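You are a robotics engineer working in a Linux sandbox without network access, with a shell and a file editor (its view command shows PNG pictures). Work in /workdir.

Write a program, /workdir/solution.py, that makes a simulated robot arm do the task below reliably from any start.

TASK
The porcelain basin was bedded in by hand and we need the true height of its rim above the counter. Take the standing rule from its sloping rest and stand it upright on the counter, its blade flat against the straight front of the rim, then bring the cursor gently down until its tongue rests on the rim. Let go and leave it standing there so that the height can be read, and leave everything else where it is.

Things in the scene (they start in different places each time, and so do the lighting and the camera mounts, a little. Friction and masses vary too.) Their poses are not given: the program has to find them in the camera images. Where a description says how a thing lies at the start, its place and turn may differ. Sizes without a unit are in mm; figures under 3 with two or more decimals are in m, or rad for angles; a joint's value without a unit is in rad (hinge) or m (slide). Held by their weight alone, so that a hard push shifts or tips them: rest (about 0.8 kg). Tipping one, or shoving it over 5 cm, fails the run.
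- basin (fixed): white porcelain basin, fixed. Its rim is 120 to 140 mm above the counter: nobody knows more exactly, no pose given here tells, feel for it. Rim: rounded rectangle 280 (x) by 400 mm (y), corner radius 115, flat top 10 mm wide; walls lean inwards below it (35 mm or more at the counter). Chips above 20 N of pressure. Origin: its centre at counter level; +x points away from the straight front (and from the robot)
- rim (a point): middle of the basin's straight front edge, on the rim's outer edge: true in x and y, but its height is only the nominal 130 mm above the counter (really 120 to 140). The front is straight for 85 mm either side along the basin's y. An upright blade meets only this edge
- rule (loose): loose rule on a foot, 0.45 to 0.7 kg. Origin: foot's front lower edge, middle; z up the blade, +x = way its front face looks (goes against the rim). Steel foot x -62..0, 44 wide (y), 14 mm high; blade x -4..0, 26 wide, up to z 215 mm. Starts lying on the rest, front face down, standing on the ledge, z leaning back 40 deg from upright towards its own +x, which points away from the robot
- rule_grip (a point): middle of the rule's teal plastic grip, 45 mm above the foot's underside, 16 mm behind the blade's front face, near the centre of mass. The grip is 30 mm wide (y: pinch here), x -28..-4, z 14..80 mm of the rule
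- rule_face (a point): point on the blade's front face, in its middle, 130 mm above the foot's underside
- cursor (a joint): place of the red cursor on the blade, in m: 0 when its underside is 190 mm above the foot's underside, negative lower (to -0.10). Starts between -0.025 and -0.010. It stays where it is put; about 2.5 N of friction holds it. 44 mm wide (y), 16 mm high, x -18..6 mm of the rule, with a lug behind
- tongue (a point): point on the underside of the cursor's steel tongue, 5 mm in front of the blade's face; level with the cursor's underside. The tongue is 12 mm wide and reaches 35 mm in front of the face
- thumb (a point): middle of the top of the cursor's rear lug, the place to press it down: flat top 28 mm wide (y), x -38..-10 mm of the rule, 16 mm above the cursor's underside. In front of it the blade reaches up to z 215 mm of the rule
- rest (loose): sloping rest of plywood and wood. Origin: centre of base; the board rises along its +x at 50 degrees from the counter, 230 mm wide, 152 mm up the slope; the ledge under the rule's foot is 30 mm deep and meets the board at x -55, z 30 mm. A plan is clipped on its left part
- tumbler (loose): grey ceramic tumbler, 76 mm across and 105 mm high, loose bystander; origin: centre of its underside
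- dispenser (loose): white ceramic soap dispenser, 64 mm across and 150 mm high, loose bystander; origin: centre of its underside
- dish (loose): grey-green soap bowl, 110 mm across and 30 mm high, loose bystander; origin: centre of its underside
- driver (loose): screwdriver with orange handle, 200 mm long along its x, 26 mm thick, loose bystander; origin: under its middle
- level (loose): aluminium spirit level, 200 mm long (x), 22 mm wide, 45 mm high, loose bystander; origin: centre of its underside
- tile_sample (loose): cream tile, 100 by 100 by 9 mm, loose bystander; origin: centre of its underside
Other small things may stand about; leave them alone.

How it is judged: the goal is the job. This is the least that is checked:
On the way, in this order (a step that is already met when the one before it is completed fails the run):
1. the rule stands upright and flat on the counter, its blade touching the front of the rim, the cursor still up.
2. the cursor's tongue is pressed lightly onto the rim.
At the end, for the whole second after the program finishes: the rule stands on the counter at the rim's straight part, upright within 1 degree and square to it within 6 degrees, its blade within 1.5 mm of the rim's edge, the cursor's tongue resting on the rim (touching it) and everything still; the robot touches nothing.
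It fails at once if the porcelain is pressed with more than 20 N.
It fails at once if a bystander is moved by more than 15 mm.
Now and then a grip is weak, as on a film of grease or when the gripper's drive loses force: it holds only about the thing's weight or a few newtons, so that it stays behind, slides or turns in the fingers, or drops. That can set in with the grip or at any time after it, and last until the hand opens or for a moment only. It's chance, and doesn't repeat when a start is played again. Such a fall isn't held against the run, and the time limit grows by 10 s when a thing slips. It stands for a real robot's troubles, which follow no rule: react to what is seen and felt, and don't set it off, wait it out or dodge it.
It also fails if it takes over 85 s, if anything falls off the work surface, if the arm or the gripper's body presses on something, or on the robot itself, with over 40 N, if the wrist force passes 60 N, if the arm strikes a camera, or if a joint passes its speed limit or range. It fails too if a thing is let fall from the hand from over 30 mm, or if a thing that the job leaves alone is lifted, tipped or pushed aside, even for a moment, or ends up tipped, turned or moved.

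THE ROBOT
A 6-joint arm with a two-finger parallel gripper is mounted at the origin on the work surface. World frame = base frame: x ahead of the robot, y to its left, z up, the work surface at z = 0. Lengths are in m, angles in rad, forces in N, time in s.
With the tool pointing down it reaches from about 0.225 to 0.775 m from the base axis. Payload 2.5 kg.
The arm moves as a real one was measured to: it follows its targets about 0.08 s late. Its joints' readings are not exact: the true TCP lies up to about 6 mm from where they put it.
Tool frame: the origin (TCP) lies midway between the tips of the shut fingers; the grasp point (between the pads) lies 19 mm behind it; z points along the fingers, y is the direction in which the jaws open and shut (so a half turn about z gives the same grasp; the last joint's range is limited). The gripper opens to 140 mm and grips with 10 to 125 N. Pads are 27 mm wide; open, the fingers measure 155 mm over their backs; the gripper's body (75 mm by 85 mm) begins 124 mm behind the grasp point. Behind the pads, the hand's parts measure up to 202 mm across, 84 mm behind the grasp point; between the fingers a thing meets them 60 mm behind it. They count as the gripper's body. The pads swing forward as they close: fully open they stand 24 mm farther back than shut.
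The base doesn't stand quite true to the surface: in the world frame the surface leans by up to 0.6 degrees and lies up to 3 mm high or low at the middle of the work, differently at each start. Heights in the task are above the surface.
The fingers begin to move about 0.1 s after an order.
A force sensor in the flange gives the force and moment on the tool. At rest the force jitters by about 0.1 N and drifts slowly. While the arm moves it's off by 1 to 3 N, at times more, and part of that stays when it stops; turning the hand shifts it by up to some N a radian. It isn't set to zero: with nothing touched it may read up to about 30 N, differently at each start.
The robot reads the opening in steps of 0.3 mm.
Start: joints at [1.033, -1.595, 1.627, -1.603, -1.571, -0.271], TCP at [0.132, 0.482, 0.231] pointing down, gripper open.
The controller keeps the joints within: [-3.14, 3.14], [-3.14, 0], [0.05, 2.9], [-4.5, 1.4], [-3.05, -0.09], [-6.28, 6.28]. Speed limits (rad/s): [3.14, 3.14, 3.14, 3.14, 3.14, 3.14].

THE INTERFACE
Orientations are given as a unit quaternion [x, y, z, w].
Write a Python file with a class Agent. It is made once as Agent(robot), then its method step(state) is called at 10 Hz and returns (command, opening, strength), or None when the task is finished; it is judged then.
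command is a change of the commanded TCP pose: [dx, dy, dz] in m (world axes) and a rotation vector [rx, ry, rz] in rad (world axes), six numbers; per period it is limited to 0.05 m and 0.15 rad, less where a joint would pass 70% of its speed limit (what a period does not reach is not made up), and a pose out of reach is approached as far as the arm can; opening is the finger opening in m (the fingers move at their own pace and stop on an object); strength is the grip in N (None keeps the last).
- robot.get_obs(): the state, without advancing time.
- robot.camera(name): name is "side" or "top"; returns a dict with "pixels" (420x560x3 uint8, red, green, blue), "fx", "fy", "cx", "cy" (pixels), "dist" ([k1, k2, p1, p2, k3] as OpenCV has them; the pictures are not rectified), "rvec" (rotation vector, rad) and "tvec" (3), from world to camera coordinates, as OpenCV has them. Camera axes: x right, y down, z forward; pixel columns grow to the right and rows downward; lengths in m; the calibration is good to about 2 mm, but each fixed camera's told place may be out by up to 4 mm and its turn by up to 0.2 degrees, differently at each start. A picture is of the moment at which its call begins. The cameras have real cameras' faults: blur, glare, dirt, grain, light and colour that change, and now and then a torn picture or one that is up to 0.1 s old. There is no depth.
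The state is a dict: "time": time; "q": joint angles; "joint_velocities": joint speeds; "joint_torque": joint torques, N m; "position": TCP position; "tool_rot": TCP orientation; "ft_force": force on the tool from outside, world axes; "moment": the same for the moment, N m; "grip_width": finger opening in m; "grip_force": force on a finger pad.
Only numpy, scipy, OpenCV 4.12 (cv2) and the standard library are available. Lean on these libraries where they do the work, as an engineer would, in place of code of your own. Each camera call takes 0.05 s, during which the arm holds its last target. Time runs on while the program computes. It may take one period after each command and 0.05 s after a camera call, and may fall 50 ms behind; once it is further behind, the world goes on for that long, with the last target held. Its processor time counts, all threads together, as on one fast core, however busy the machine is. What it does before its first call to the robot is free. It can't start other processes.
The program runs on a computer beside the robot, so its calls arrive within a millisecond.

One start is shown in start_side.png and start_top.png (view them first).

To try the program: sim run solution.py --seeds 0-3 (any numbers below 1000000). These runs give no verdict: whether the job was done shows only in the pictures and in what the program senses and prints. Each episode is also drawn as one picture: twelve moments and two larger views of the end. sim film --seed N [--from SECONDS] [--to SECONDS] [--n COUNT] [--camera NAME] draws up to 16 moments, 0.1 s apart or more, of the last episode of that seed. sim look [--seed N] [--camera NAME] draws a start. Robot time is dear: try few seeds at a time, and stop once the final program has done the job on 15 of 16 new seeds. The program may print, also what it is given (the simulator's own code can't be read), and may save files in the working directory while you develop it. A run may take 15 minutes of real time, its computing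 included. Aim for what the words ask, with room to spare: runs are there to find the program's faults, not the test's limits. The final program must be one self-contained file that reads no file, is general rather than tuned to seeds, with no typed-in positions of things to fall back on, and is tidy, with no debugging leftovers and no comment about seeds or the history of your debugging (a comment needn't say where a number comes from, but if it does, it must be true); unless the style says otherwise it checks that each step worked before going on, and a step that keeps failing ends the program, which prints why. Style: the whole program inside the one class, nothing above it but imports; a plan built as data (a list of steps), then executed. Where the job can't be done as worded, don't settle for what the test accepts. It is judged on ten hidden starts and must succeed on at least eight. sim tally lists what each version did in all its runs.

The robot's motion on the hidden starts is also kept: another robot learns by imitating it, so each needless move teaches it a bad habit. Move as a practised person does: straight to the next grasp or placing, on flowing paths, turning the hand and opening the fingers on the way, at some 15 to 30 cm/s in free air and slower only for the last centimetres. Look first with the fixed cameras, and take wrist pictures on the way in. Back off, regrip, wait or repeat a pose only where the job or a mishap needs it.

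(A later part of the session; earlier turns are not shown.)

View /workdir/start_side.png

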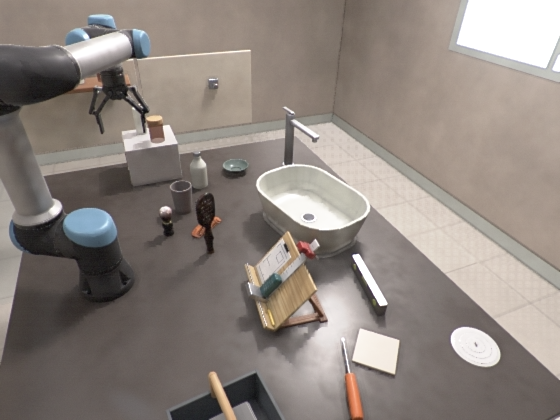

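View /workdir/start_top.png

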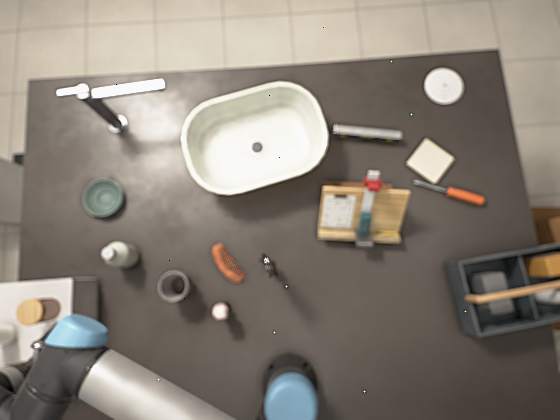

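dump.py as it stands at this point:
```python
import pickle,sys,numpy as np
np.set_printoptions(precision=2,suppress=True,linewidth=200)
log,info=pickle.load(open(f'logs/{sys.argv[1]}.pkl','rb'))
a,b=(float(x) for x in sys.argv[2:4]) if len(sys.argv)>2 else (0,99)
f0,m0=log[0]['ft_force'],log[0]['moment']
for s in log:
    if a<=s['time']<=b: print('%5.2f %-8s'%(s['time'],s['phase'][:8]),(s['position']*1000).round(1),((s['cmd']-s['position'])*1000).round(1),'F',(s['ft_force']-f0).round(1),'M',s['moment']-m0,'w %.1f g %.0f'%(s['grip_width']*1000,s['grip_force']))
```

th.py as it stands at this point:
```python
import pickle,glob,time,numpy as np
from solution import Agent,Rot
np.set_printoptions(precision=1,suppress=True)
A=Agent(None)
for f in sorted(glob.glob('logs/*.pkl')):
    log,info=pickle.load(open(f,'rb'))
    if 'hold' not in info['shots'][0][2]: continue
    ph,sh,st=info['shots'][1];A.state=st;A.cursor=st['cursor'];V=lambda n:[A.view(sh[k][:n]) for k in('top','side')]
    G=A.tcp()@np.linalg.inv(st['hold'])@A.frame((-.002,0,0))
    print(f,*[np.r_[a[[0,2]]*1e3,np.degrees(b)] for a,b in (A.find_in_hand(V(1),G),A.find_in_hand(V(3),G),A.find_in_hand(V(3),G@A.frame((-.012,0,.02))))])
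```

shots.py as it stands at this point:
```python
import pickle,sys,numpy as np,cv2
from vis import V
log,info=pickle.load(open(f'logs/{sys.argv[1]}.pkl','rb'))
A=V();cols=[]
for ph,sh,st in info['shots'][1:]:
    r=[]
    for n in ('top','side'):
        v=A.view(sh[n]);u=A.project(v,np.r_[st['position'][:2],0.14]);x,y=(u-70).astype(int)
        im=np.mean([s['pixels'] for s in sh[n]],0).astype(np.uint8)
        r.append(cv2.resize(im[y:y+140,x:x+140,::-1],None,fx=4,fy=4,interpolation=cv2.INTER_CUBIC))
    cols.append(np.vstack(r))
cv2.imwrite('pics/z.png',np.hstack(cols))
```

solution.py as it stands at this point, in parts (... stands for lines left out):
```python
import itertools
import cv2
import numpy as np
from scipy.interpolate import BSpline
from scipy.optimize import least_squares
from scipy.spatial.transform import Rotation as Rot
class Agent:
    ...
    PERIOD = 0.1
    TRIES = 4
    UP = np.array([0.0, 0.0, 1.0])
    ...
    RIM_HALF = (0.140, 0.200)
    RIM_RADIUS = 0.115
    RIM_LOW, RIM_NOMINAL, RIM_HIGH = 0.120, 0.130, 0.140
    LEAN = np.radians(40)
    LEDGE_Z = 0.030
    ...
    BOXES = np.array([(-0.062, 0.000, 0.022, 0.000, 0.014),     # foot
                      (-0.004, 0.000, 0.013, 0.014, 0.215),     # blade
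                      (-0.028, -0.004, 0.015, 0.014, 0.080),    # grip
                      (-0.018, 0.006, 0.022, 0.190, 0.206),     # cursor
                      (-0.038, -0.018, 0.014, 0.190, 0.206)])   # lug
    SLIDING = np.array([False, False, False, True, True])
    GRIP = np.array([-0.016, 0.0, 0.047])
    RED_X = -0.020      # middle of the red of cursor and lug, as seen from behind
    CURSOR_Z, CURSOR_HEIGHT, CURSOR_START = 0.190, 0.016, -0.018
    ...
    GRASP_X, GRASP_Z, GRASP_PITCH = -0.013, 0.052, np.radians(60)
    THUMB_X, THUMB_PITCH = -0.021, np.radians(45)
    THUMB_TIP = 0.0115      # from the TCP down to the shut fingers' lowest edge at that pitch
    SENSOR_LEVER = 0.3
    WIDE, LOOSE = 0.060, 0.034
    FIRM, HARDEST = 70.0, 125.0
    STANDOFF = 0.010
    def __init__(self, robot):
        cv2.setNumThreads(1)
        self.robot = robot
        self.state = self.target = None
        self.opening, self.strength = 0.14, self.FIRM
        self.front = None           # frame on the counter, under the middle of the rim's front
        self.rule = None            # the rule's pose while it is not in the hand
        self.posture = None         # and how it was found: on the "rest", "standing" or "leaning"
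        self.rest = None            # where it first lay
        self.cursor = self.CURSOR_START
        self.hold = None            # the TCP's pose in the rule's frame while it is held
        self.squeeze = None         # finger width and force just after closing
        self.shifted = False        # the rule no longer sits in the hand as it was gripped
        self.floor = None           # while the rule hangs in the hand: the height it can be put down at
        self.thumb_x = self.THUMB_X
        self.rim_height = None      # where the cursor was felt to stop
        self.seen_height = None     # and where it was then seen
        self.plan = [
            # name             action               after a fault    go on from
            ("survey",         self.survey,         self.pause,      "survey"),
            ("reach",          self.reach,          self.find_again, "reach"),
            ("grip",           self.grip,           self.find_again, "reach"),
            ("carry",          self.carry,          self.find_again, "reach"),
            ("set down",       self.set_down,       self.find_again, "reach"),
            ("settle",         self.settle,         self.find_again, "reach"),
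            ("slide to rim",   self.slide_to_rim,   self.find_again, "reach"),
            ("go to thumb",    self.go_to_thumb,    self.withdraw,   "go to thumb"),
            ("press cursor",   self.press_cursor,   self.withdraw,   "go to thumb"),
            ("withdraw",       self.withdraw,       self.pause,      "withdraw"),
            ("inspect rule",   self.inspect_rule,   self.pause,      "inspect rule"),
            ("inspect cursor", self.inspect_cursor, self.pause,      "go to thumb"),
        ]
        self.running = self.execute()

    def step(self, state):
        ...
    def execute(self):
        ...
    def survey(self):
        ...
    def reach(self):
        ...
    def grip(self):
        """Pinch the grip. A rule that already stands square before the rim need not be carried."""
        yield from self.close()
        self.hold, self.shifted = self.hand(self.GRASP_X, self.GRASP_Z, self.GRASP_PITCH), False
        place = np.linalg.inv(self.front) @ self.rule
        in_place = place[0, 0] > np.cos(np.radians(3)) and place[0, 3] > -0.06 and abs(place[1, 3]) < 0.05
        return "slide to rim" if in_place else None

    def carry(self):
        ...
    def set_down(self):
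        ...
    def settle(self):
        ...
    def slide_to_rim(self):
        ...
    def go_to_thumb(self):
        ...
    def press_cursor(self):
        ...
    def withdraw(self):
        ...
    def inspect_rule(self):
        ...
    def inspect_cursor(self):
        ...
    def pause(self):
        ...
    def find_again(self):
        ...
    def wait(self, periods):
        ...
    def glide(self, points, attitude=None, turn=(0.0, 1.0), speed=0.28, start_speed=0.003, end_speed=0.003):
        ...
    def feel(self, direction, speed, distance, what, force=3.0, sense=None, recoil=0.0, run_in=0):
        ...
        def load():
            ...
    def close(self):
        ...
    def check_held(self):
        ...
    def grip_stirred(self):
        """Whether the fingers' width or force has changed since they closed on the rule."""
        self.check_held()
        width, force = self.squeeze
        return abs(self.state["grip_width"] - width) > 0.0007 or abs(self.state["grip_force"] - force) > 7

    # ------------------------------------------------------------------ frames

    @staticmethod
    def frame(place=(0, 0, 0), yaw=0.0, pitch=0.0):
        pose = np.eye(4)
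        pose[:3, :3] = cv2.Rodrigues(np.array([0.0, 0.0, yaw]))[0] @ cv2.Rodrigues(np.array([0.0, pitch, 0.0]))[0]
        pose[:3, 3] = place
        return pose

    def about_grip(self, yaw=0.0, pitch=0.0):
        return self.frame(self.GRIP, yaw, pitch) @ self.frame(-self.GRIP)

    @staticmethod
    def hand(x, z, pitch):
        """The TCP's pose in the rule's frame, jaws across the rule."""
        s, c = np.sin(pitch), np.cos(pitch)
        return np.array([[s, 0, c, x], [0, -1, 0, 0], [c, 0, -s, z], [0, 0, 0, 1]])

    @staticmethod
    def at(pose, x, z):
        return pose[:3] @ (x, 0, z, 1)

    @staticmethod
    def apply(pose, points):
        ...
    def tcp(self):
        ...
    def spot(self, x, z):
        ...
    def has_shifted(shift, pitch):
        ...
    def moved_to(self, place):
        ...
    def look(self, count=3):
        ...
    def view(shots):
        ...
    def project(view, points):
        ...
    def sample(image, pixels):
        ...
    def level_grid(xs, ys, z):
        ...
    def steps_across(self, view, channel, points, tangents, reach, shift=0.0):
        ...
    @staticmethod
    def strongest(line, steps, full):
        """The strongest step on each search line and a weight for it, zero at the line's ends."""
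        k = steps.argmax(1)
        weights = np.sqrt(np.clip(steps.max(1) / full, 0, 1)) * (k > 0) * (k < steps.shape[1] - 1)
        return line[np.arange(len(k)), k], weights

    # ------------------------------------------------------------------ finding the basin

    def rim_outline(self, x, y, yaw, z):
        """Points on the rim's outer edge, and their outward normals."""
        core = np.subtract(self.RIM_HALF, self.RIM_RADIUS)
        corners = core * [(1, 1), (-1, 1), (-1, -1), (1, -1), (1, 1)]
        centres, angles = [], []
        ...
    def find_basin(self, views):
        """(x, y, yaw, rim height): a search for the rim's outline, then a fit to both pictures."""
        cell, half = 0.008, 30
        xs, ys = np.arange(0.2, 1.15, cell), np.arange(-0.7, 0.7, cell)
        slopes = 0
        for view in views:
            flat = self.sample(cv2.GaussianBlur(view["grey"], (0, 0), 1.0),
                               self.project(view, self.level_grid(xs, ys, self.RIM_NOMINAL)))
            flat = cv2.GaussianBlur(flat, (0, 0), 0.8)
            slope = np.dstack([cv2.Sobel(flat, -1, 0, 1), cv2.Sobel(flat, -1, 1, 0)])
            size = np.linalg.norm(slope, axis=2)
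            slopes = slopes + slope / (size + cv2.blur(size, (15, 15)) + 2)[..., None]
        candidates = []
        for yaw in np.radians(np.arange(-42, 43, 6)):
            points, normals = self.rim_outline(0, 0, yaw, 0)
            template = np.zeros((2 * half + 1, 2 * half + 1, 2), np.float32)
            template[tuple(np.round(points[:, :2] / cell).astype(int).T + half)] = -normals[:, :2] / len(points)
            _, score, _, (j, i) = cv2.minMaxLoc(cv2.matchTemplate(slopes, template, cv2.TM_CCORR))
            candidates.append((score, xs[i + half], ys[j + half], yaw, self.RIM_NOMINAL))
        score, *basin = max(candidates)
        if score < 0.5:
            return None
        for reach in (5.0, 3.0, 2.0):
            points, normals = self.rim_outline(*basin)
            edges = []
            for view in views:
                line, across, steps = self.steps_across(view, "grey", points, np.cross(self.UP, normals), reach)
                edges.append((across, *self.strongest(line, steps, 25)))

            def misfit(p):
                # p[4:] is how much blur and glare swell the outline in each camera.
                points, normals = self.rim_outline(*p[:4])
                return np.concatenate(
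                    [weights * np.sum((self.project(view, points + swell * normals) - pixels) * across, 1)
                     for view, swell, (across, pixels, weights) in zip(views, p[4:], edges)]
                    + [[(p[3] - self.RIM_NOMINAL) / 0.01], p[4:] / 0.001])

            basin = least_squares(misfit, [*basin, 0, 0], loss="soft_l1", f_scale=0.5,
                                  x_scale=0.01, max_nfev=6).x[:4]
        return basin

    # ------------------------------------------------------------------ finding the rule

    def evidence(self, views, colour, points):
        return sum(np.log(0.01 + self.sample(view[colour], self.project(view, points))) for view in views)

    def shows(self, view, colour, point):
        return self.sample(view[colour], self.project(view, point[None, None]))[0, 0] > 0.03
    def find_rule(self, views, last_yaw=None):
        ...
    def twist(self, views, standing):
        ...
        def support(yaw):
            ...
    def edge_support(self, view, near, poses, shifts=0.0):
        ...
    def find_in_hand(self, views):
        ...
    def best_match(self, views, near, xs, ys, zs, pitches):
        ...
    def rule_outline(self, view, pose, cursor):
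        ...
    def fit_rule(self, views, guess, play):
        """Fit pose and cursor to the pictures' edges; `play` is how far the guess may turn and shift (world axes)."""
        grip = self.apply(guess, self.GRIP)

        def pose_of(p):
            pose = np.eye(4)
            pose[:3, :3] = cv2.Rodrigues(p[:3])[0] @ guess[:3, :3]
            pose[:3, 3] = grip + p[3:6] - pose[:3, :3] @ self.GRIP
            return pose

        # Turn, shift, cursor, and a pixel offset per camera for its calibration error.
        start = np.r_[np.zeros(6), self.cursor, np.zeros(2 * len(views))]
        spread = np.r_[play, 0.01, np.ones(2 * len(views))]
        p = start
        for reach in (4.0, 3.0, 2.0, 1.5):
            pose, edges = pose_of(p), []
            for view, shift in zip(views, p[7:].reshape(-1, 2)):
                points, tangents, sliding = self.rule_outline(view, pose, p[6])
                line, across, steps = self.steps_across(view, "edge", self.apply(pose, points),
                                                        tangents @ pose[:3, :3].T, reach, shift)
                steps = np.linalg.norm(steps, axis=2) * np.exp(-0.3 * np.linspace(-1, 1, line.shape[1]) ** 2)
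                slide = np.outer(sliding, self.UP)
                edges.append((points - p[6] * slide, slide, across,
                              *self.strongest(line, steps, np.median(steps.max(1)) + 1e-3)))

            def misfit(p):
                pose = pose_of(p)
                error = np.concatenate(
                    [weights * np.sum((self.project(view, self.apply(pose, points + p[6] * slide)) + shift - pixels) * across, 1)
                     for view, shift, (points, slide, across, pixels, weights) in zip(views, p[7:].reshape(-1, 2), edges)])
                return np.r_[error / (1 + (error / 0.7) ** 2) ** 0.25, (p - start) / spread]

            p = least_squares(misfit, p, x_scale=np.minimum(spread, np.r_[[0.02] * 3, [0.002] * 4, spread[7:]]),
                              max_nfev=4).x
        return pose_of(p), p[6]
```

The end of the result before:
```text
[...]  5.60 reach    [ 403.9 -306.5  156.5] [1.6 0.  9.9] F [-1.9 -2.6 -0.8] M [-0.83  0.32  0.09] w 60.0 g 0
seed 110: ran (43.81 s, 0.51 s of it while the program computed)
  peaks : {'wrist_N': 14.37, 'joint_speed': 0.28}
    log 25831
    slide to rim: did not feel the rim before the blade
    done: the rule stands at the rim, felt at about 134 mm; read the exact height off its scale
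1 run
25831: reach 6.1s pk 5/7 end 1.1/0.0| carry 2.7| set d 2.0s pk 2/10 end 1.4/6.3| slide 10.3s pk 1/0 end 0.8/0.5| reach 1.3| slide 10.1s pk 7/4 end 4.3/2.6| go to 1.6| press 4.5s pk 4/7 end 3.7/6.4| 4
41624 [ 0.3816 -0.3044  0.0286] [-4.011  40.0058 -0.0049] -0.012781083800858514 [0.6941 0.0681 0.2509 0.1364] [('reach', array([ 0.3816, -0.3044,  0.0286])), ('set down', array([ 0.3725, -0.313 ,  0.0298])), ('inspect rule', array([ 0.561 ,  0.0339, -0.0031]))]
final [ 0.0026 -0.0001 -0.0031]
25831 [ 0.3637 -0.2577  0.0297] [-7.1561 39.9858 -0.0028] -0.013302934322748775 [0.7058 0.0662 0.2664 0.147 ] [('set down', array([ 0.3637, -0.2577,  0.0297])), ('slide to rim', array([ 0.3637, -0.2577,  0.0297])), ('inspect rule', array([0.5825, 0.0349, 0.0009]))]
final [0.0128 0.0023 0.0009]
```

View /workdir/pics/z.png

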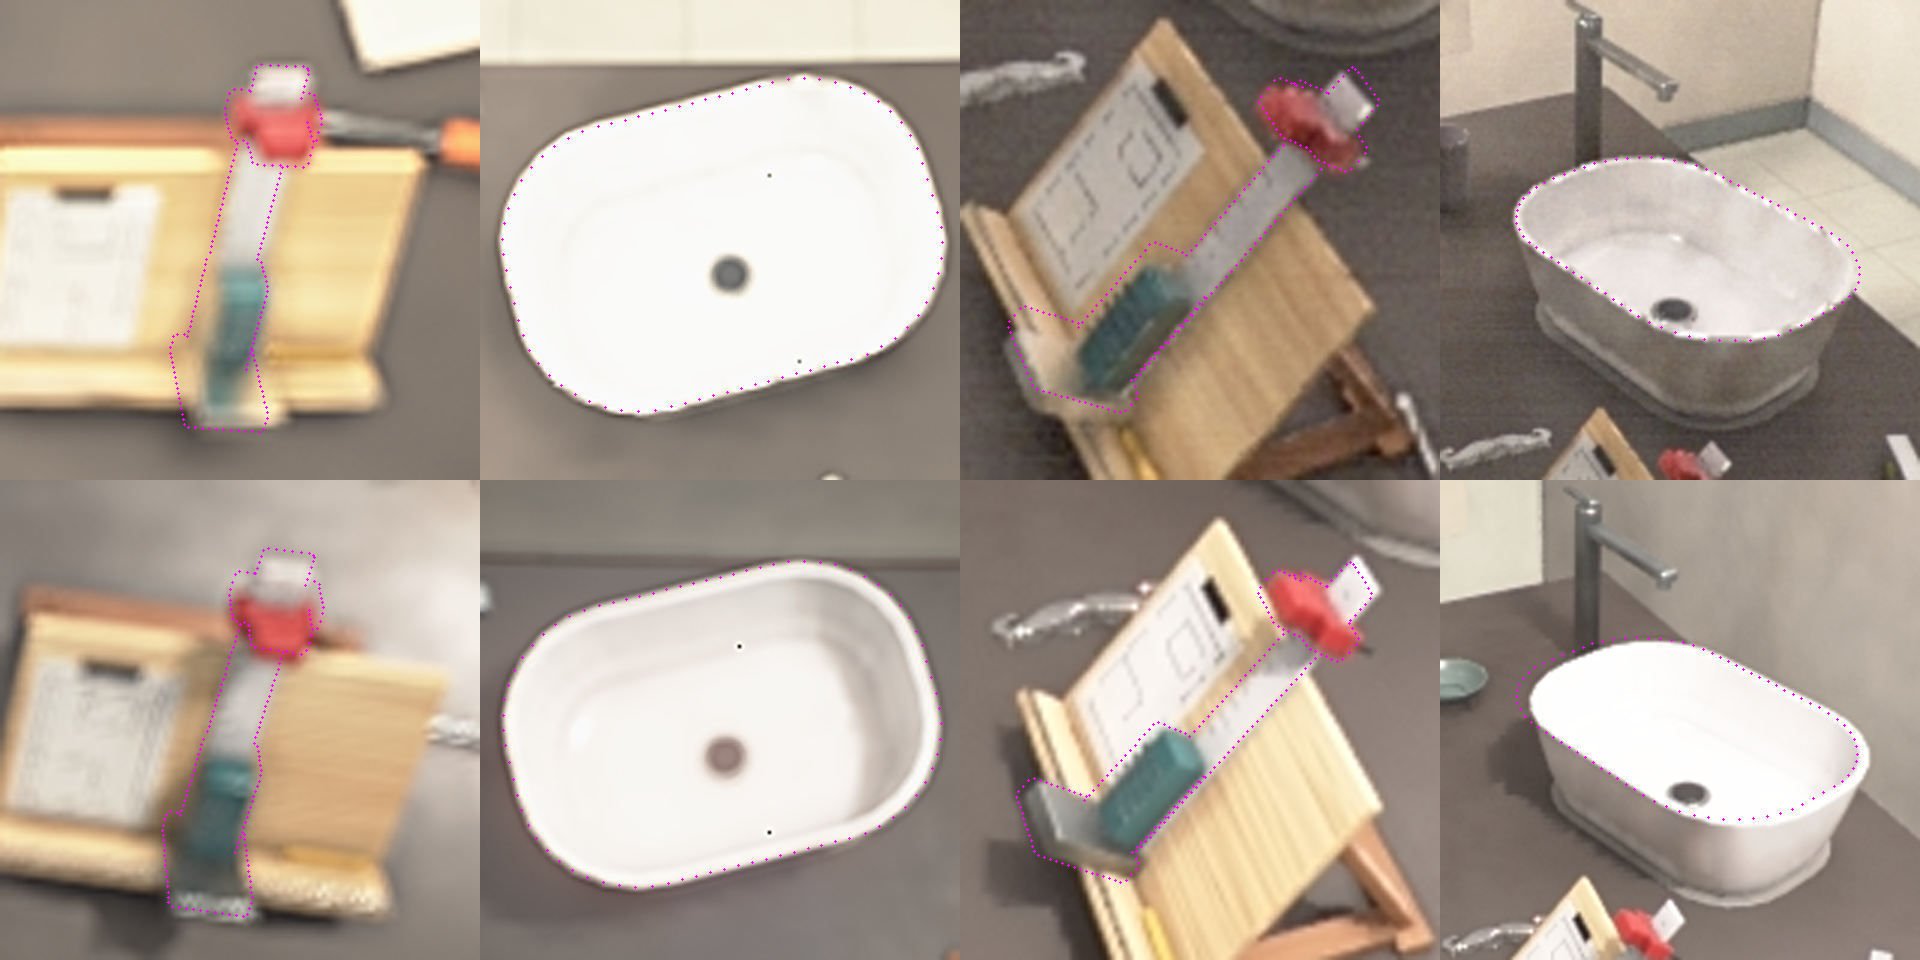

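```bash
cd /workdir; cat > t10.py <<'E'
import pickle,glob,sys,time,importlib,numpy as np,cv2
M=importlib.import_module(sys.argv[1]);Agent,Rot=M.Agent,M.Rot
np.set_printoptions(precision=1,suppress=True,linewidth=200);E=[];ims=[]
for f in sorted(glob.glob('logs/*.pkl')+glob.glob('old/*.pkl')):
    log,info=pickle.load(open(f,'rb'));A=Agent(None)
    if 'hold' not in info['shots'][0][2]: continue
    ph,sh,st=info['shots'][0];vs=[A.view(sh[n]) for n in('top','side')];t=time.time();A.find_rule(vs);b=A.find_basin(vs);t=time.time()-t
    i=next(i for i,s in enumerate(log) if s['phase']=='grip')
    touch=A.apply(np.linalg.inv(A.rule),log[i-2]['position'])
    sl=[s for s in log if s['phase']=='slide to rim'];front=A.frame((*b[:2],0),yaw=b[2])@A.frame((-.14,0,0))
    rim=A.apply(np.linalg.inv(front),sl[-1]['position'])[0]+.013 if sl and log[-1]['phase'][:4] in('with','insp') and '59101' not in f else np.nan
    E.append([touch[0]*1e3+10,rim*1e3])
    print(f[:-4].ljust(11),'board %5.1f dy %5.1f rim %5.1f'%(E[-1][0],touch[1]*1e3,rim*1e3),'yaw %6.1f byaw %5.1f h %3.0f cur %3.0f'%(np.degrees(np.arctan2(A.rule[1,0],A.rule[0,0])),np.degrees(b[2]),b[3]*1e3,A.cursor*1e3),A.dbg[7:],'%.2fs'%t)
    r=[]
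    for v,shf in zip(vs,A.dbg[7:].reshape(-1,2)):
        uv=A.project(v,A.apply(A.rule,A.rule_outline(v,A.rule,A.cursor)[0]))+shf;W,S=88,2
        x,y=(uv.mean(0)-W/2).astype(int)
        im=cv2.resize(v['pixels'][y:y+W,x:x+W,::-1],None,fx=S,fy=S,interpolation=cv2.INTER_CUBIC)
        for u in uv: im[tuple(np.clip(np.round((u-(x,y)+.5)*S-.5).astype(int)[::-1],0,W*S-1))]=(255,0,255)
        r.append(im)
    ims.append(np.hstack(r))
print(np.nanmean(E,0),np.nanstd(E,0),np.nanmin(E,0),np.nanmax(E,0))
ims+=[ims[0]*0]*(-len(ims)%5);cv2.imwrite('pics/z.png',np.vstack([np.hstack(ims[i:i+5]) for i in range(0,len(ims),5)]))
E
sed 's/        return pose_of(p), p\[6\]/        self.dbg=p\n&/' solution.py > va.py; OMP_NUM_THREADS=1 python3 t10.py va; python3 dump.py 41624 9.3 10.9 | cut -c1-130
```

```text
logs/11735  board  -5.3 dy  -0.0 rim  -5.3 yaw  -18.8 byaw   9.1 h 118 cur -20 [ 1.4 -0.2 -0.5  0.2] 0.17s
logs/17036  board   2.1 dy   0.1 rim   7.4 yaw  -26.0 byaw   5.0 h 125 cur -12 [ 1.1  0.8 -0.1 -1.1] 0.18s
logs/20700  board   3.3 dy   0.2 rim   7.4 yaw   -5.2 byaw  -2.7 h 127 cur -15 [-0.1  0.2  0.1  0.7] 0.18s
logs/25831  board   2.9 dy  -0.0 rim  12.5 yaw   -7.2 byaw  15.3 h 147 cur -13 [-0.   1.7  1.3 -0.6] 0.18s
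logs/26637  board  -2.4 dy  -0.0 rim   2.5 yaw  -20.3 byaw   2.6 h 119 cur -13 [ 1.7  0.5 -0.1 -0.4] 0.18s
logs/29307  board  -0.0 dy  -0.1 rim   1.1 yaw    0.1 byaw  -1.1 h 131 cur -17 [ 1.2 -1.1 -1.5 -0.4] 0.17s
logs/30045  board   1.9 dy  -0.1 rim   2.7 yaw  -14.9 byaw   6.5 h 126 cur -23 [-0.7  0.2  0.4  2. ] 0.16s
logs/41168  board   1.5 dy  -0.1 rim   7.0 yaw   -1.4 byaw   0.6 h 138 cur -17 [ 0.3  0.2 -0.1  0.2] 0.18s
logs/41624  board   1.8 dy  -7.6 rim   2.5 yaw   -4.0 byaw  14.4 h 136 cur -13 [ 1.  -0.5 -0.7  0.4] 0.16s
logs/49529  board  -3.4 dy  -0.0 rim  -0.1 yaw   -5.9 byaw  16.7 h 130 cur -24 [ 1.9 -0.5 -1.2 -0.6] 0.14s
logs/59101  board  -0.4 dy  -0.1 rim   nan yaw   -4.9 byaw   0.7 h 136 cur -11 [ 0.4 -0.1 -0.5  0.1] 0.14s
logs/72042  board  -1.9 dy  -0.7 rim   2.5 yaw   -4.4 byaw  11.7 h 138 cur -15 [ 2.   0.6 -0.3 -0.7] 0.16s
logs/73309  board   1.2 dy  -0.0 rim   0.4 yaw  -18.4 byaw  -2.0 h 127 cur -12 [-0.3 -0.2 -0.4  0.9] 0.14s
logs/88899  board  -0.1 dy  -0.1 rim   2.8 yaw   -6.0 byaw   7.8 h 126 cur -21 [ 0.3 -0.4 -0.6  0. ] 0.16s
logs/94503  board   2.8 dy  -0.1 rim   1.5 yaw  -20.3 byaw  10.7 h 143 cur -18 [ 0.4 -0.6 -1.  -0.4] 0.21s
logs/95522  board   3.9 dy  -0.1 rim   1.8 yaw  -10.7 byaw  11.4 h 134 cur -15 [ 0.   0.5  0.1 -0.2] 0.14s
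old/2356    board   0.3 dy   0.0 rim   8.1 yaw    2.0 byaw  -1.4 h 135 cur -12 [ 0.4 -0.1 -0.4 -0.3] 0.15s
old/24163   board  -1.6 dy  -3.5 rim   0.8 yaw  -14.0 byaw  16.1 h 116 cur -14 [0.2 1.2 0.8 0.6] 0.14s
old/32696   board   4.0 dy   0.1 rim   1.9 yaw    1.3 byaw  -2.7 h 120 cur -20 [ 0.2  0.4 -0.  -0.3] 0.14s
old/36782   board   2.1 dy  -3.5 rim   1.2 yaw  -19.7 byaw  -2.4 h 126 cur -13 [ 0.7  0.3 -0.1  0.7] 0.14s
old/37161   board   3.1 dy  -0.0 rim   5.3 yaw  -28.5 byaw   2.5 h 124 cur -10 [ 0.5  0.4 -0.1 -0.1] 0.14s
old/4326    board   0.1 dy  -0.2 rim   nan yaw  -21.0 byaw   4.4 h 121 cur -19 [ 0.  -0.4 -0.7  0.4] 0.13s
old/45578   board   0.4 dy  -0.2 rim  -0.3 yaw    1.9 byaw  -0.3 h 127 cur -16 [ 0.5 -1.5 -1.6  0.6] 0.14s
old/47684   board   0.2 dy  -2.9 rim   nan yaw   -6.8 byaw   9.8 h 138 cur -25 [ 2.1  0.5 -0.4 -0.9] 0.13s
old/58464   board   1.9 dy  -0.2 rim   6.8 yaw  -15.1 byaw  -0.1 h 135 cur -11 [ 1.3 -0.6 -1.1 -0.6] 0.14s
old/6738    board   0.9 dy   0.1 rim  -0.5 yaw  -23.1 byaw  -1.6 h 134 cur -13 [ 1.1 -0.8 -1.   0.3] 0.13s
old/73057   board   1.1 dy  -0.2 rim   3.9 yaw   -5.5 byaw  -0.4 h 139 cur -22 [ 1.1 -1.  -1.3 -0.1] 0.14s
old/80471   board   3.0 dy  -0.1 rim   0.7 yaw   -4.2 byaw   8.6 h 117 cur -15 [ 0.1 -1.  -0.9  0.9] 0.13s
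old/86675   board  -0.1 dy  -0.6 rim   4.5 yaw  -12.4 byaw  13.7 h 141 cur -20 [ 1.   0.1 -0.4 -0.6] 0.13s
old/87625   board   1.1 dy  -0.6 rim   2.3 yaw  -28.6 byaw  13.8 h 129 cur -11 [ 1.2 -1.6 -1.7  0.4] 0.13s
old/98549   board   0.3 dy  -0.2 rim   7.1 yaw    0.5 byaw  10.0 h 124 cur -12 [ 0.7  0.  -0.5 -0.7] 0.13s
old/9855    board   0.6 dy   0.5 rim   1.3 yaw   -5.0 byaw  14.7 h 129 cur -15 [ 0.3 -0.1 -0.3  0.3] 0.13s
[0.8 3.1] [2.1 3.4] [-5.3 -5.3] [ 4.  12.5]
 9.38 reach    [ 401.9 -313.5   73. ] [ 0.5 -0.  -0.4] F [-2.4 -0.9 -0.3] M [-0.78  0.32  0.07] w 60.0 g 0
 9.47 reach    [ 402.6 -313.5   72.5] [ 0.5 -0.  -0.4] F [-2.4 -0.9 -0.7] M [-0.77  0.32  0.06] w 60.0 g 0
 9.57 reach    [ 403.2 -313.5   71.9] [ 0.5 -0.  -0.4] F [-2.6 -0.5 -0.9] M [-0.73  0.31  0.07] w 60.0 g 0
 9.68 reach    [ 403.9 -313.5   71.3] [ 0.5  0.  -0.4] F [-2.2 -1.2 -0.3] M [-0.79  0.32  0.06] w 60.0 g 0
 9.78 reach    [ 404.6 -313.5   70.7] [ 0.5 -0.  -0.4] F [-2.7 -2.   0.5] M [-0.83  0.32  0.06] w 60.0 g 0
 9.88 reach    [ 405.1 -313.6   70.2] [ 0.7  0.  -0.5] F [-5.9 -1.6  5.1] M [-0.42  1.7   0.13] w 60.0 g 3
 9.97 reach    [ 405.2 -313.6   70.1] [ 0.3  0.1 -0.1] F [-7.6 -0.7  7.4] M [-0.12  2.37  0.14] w 60.0 g 4
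10.07 reach    [ 404.  -313.5   71.1] [-2.7  0.   2.3] F [-0.8 -1.1 -1. ] M [-0.78  0.23  0.07] w 60.0 g 0
10.18 grip     [ 401.6 -313.6   73.2] [-0.3  0.1  0.2] F [-1.7 -1.6  0.5] M [-0.82  0.34  0.07] w 60.0 g 0
10.28 grip     [ 401.4 -313.9   73.6] [-0.1  0.4 -0.2] F [-1.2 -4.1  0.7] M [-1.59  0.17  0.27] w 48.1 g 1
10.38 grip     [ 401.3 -313.7   73.6] [-0.   0.2 -0.2] F [-1.3 -0.6  0.5] M [-1.03  0.25  0.16] w 36.1 g 1
10.47 grip     [ 401.4 -314.1   74.1] [-0.2  0.6 -0.7] F [-2.7 -2.5  9.5] M [-1.    1.22  0.34] w 27.5 g 69
10.57 grip     [ 401.4 -314.1   74.1] [-0.2  0.6 -0.7] F [-2.8 -2.8  8.9] M [-1.04  1.2   0.32] w 27.5 g 69
10.68 carry    [ 401.3 -313.6   74.6] [-0.   0.1  2.2] F [-1.4 -1.2 -7.6] M [-0.74 -0.23  0.08] w 27.5 g 69
10.78 carry    [ 401.  -313.    78.2] [ 0.3 -0.5  5.7] F [-2.5 -1.4 -7.6] M [-0.83 -0.11  0.07] w 27.5 g 69
10.88 carry    [ 401.  -313.    86.7] [ 0.3 -0.5  9.7] F [-1.1 -0.9 -8.2] M [-0.77 -0.13  0.09] w 27.5 g 69
```

```bash
cd /workdir; python3 - <<'E'
import pickle,glob,numpy as np
for f in sorted(glob.glob('logs/*.pkl')+glob.glob('old/*.pkl')):
    log,info=pickle.load(open(f,'rb'))
    g=[s for s in log if s['phase']=='grip'][:5]
    if g: print(f[-9:-4],[(round(s['grip_width']*1e3),round(float(s['moment'][0]-g[0]['moment'][0]),1)) for s in g if .03<s['grip_width']<.055],end=' ')
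E
cat > p9.py <<'E'
s=open('solution.py').read()
def sub(a,b):
    global s
    assert a in s,a
    s=s.replace(a,b)
a=s.index("        for reach in (5.0, 3.0, 2.0):\n            points, normals = self.rim_outline(*basin)");b=s.index("    # ------------------------------------------------------------------ finding the rule")
s=s[:a]+'''        # Per camera, also: how much blur and glare swell the outline, and its calibration's pixel offset.
        start = np.r_[basin, np.zeros(3 * len(views))]
        spread = np.r_[1, 1, 1, 0.006, np.tile((0.002, 1.3, 1.3), len(views))]
        p = start
        for reach in (6.0, 4.0, 3.0, 2.0):
            points, normals = self.rim_outline(*p[:4])
            edges = []
            for view, (_, *shift) in zip(views, p[4:].reshape(-1, 3)):
                line, across, steps = self.steps_across(view, "grey", points, np.cross(self.UP, normals), reach, shift)
                edges.append((across, *self.strongest(line, steps, 25)))

            def misfit(p):
                points, normals = self.rim_outline(*p[:4])
                errors = [self.edge_errors(self.project(view, points + swell * normals) + shift, *edge)
                          for view, (swell, *shift), edge in zip(views, p[4:].reshape(-1, 3), edges)]
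                return np.concatenate([0.4 * error for error in errors] + [(p - start) / spread])

            p = least_squares(misfit, p, x_scale=np.minimum(spread, np.r_[0.003, 0.003, 0.02, spread[3:]]),
                              max_nfev=4).x
        return p[:4]

'''+s[b:]
sub('''    # ------------------------------------------------------------------ finding the basin''','''    @staticmethod
    def edge_errors(pixels, across, found, weights):
        """Distances of model pixels from the edges found for them, with outliers played down."""
        errors = weights * np.sum((pixels - found) * across, axis=1)
        return errors / (1 + (errors / 0.7) ** 2) ** 0.25

    # ------------------------------------------------------------------ finding the basin''')
a=s.index("                error = np.concatenate(");b=s.index("            p = least_squares(misfit, p, x_scale=np.minimum(spread, np.r_[[0.02]")
s=s[:a]+'''                errors = [self.edge_errors(self.project(view, self.apply(pose, points + p[6] * slide)) + shift, *edge)
                          for view, shift, (points, slide, *edge) in zip(views, p[7:].reshape(-1, 2), edges)]
                return np.concatenate(errors + [(p - start) / spread])

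'''+s[b:]
open('solution.py','w').write(s)
E
cp solution.py v1.py; python3 p9.py; echo;  sed 's/        return pose_of(p), p\[6\]/        self.dbg=p\n&/' solution.py > va.py; OMP_NUM_THREADS=1 python3 t10.py va
```

View /workdir/pics/z.png

```text
11735 [(48, 0.0), (36, 0.0)] 17036 [(48, -0.0), (36, -0.1)] 20700 [(48, 0.0), (36, 0.1)] 25831 [(48, -0.0), (36, -0.0)] 26637 [(48, -0.6), (36, 0.0)] 29307 [(48, -0.0), (36, -0.0)] 30045 [(48, -0.0), (36, 0.0)] 41168 [(48, -0.0), (36, 0.0)] 41624 [(48, -0.8), (36, -0.2)] 49529 [(48, -0.0), (36, -0.1)] 59101 [(48, -0.0), (36, 0.0)] 72042 [(48, -0.0), (36, 0.0)] 73309 [(48, -0.0), (36, -0.0)] 88899 [(48, 0.0), (36, -0.0)] 94503 [(48, -0.0), (36, 0.0)] 95522 [(48, -0.0), (36, -0.4)] /2356 [(48, 0.0), (36, -0.2)] 24163 [(48, -0.0), (36, 0.0)] 32696 [(48, 0.0), (36, -0.2)] 36782 [(48, -0.0), (36, -0.0)] 37161 [(48, -0.0), (36, -0.4)] /4326 [(48, -0.0), (36, -0.0)] 45578 [(48, 0.0), (36, 0.0)] 47684 [(48, -0.0), (36, 0.0)] 58464 [(48, -0.0), (36, -0.3)] /6738 [(48, -0.0), (36, -0.5)] 73057 [(48, -0.0), (36, -0.0)] 80471 [(48, 0.0), (36, -0.6)] 86675 [(48, 0.0), (36, -0.8)] 87625 [(48, -0.0), (36, 0.0)] 98549 [(48, -0.0), (36, -0.0)] /9855 [(48, -0.0), (36, 0.0)] 
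logs/11735  board  -5.3 dy  -0.0 rim  -1.7 yaw  -18.8 byaw   8.8 h 127 cur -20 [ 1.4 -0.2 -0.5  0.2] 0.17s
logs/17036  board   2.1 dy   0.1 rim   6.9 yaw  -26.0 byaw   4.6 h 126 cur -12 [ 1.1  0.8 -0.1 -1.1] 0.19s
logs/20700  board   3.3 dy   0.2 rim   7.8 yaw   -5.2 byaw  -2.8 h 129 cur -15 [-0.1  0.2  0.1  0.7] 0.19s
logs/25831  board   2.9 dy  -0.0 rim   4.0 yaw   -7.2 byaw  15.5 h 134 cur -13 [-0.   1.7  1.3 -0.6] 0.20s
logs/26637  board  -2.4 dy  -0.0 rim   5.1 yaw  -20.3 byaw   2.5 h 126 cur -13 [ 1.7  0.5 -0.1 -0.4] 0.24s
logs/29307  board  -0.0 dy  -0.1 rim   4.1 yaw    0.1 byaw  -0.7 h 133 cur -17 [ 1.2 -1.1 -1.5 -0.4] 0.23s
logs/30045  board   1.9 dy  -0.1 rim   4.9 yaw  -14.9 byaw   6.8 h 129 cur -23 [-0.7  0.2  0.4  2. ] 0.19s
logs/41168  board   1.5 dy  -0.1 rim   5.5 yaw   -1.4 byaw   0.6 h 134 cur -17 [ 0.3  0.2 -0.1  0.2] 0.16s
logs/41624  board   1.8 dy  -7.6 rim   2.9 yaw   -4.0 byaw  14.3 h 135 cur -13 [ 1.  -0.5 -0.7  0.4] 0.16s
logs/49529  board  -3.4 dy  -0.0 rim   2.8 yaw   -5.9 byaw  16.5 h 132 cur -24 [ 1.9 -0.5 -1.2 -0.6] 0.16s
logs/59101  board  -0.4 dy  -0.1 rim   nan yaw   -4.9 byaw   0.9 h 134 cur -11 [ 0.4 -0.1 -0.5  0.1] 0.16s
logs/72042  board  -1.9 dy  -0.7 rim   1.9 yaw   -4.4 byaw  11.7 h 135 cur -15 [ 2.   0.6 -0.3 -0.7] 0.16s
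logs/73309  board   1.2 dy  -0.0 rim   1.6 yaw  -18.4 byaw  -2.0 h 130 cur -12 [-0.3 -0.2 -0.4  0.9] 0.16s
logs/88899  board  -0.1 dy  -0.1 rim   4.7 yaw   -6.0 byaw   7.8 h 130 cur -21 [ 0.3 -0.4 -0.6  0. ] 0.16s
logs/94503  board   2.8 dy  -0.1 rim  -0.0 yaw  -20.3 byaw  10.3 h 138 cur -18 [ 0.4 -0.6 -1.  -0.4] 0.16s
logs/95522  board   3.9 dy  -0.1 rim   1.0 yaw  -10.7 byaw  11.4 h 132 cur -15 [ 0.   0.5  0.1 -0.2] 0.16s
old/2356    board   0.3 dy   0.0 rim   7.0 yaw    2.0 byaw  -1.4 h 133 cur -12 [ 0.4 -0.1 -0.4 -0.3] 0.16s
old/24163   board  -1.6 dy  -3.5 rim   5.5 yaw  -14.0 byaw  16.2 h 125 cur -14 [0.2 1.2 0.8 0.6] 0.18s
old/32696   board   4.0 dy   0.1 rim   7.8 yaw    1.3 byaw  -3.1 h 129 cur -20 [ 0.2  0.4 -0.  -0.3] 0.16s
old/36782   board   2.1 dy  -3.5 rim   2.7 yaw  -19.7 byaw  -2.2 h 129 cur -13 [ 0.7  0.3 -0.1  0.7] 0.17s
old/37161   board   3.1 dy  -0.0 rim   8.2 yaw  -28.5 byaw   2.5 h 128 cur -10 [ 0.5  0.4 -0.1 -0.1] 0.17s
old/4326    board   0.1 dy  -0.2 rim   nan yaw  -21.0 byaw   4.3 h 128 cur -19 [ 0.  -0.4 -0.7  0.4] 0.17s
old/45578   board   0.4 dy  -0.2 rim   1.9 yaw    1.9 byaw  -0.4 h 131 cur -16 [ 0.5 -1.5 -1.6  0.6] 0.16s
old/47684   board   0.2 dy  -2.9 rim   nan yaw   -6.8 byaw   9.6 h 135 cur -25 [ 2.1  0.5 -0.4 -0.9] 0.16s
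old/58464   board   1.9 dy  -0.2 rim   6.1 yaw  -15.1 byaw  -0.2 h 133 cur -11 [ 1.3 -0.6 -1.1 -0.6] 0.16s
old/6738    board   0.9 dy   0.1 rim   0.3 yaw  -23.1 byaw  -1.6 h 133 cur -13 [ 1.1 -0.8 -1.   0.3] 0.17s
old/73057   board   1.1 dy  -0.2 rim   4.3 yaw   -5.5 byaw  -0.4 h 137 cur -22 [ 1.1 -1.  -1.3 -0.1] 0.17s
old/80471   board   3.0 dy  -0.1 rim   5.3 yaw   -4.2 byaw   8.5 h 126 cur -15 [ 0.1 -1.  -0.9  0.9] 0.16s
old/86675   board  -0.1 dy  -0.6 rim   2.0 yaw  -12.4 byaw  13.6 h 136 cur -20 [ 1.   0.1 -0.4 -0.6] 0.16s
old/87625   board   1.1 dy  -0.6 rim   1.6 yaw  -28.6 byaw  12.6 h 133 cur -11 [ 1.2 -1.6 -1.7  0.4] 0.17s
old/98549   board   0.3 dy  -0.2 rim   9.1 yaw    0.5 byaw   9.9 h 128 cur -12 [ 0.7  0.  -0.5 -0.7] 0.17s
old/9855    board   0.6 dy   0.5 rim   2.7 yaw   -5.0 byaw  14.6 h 131 cur -15 [ 0.3 -0.1 -0.3  0.3] 0.17s
[0.8 4. ] [2.1 2.7] [-5.3 -1.7] [4.  9.1]
```

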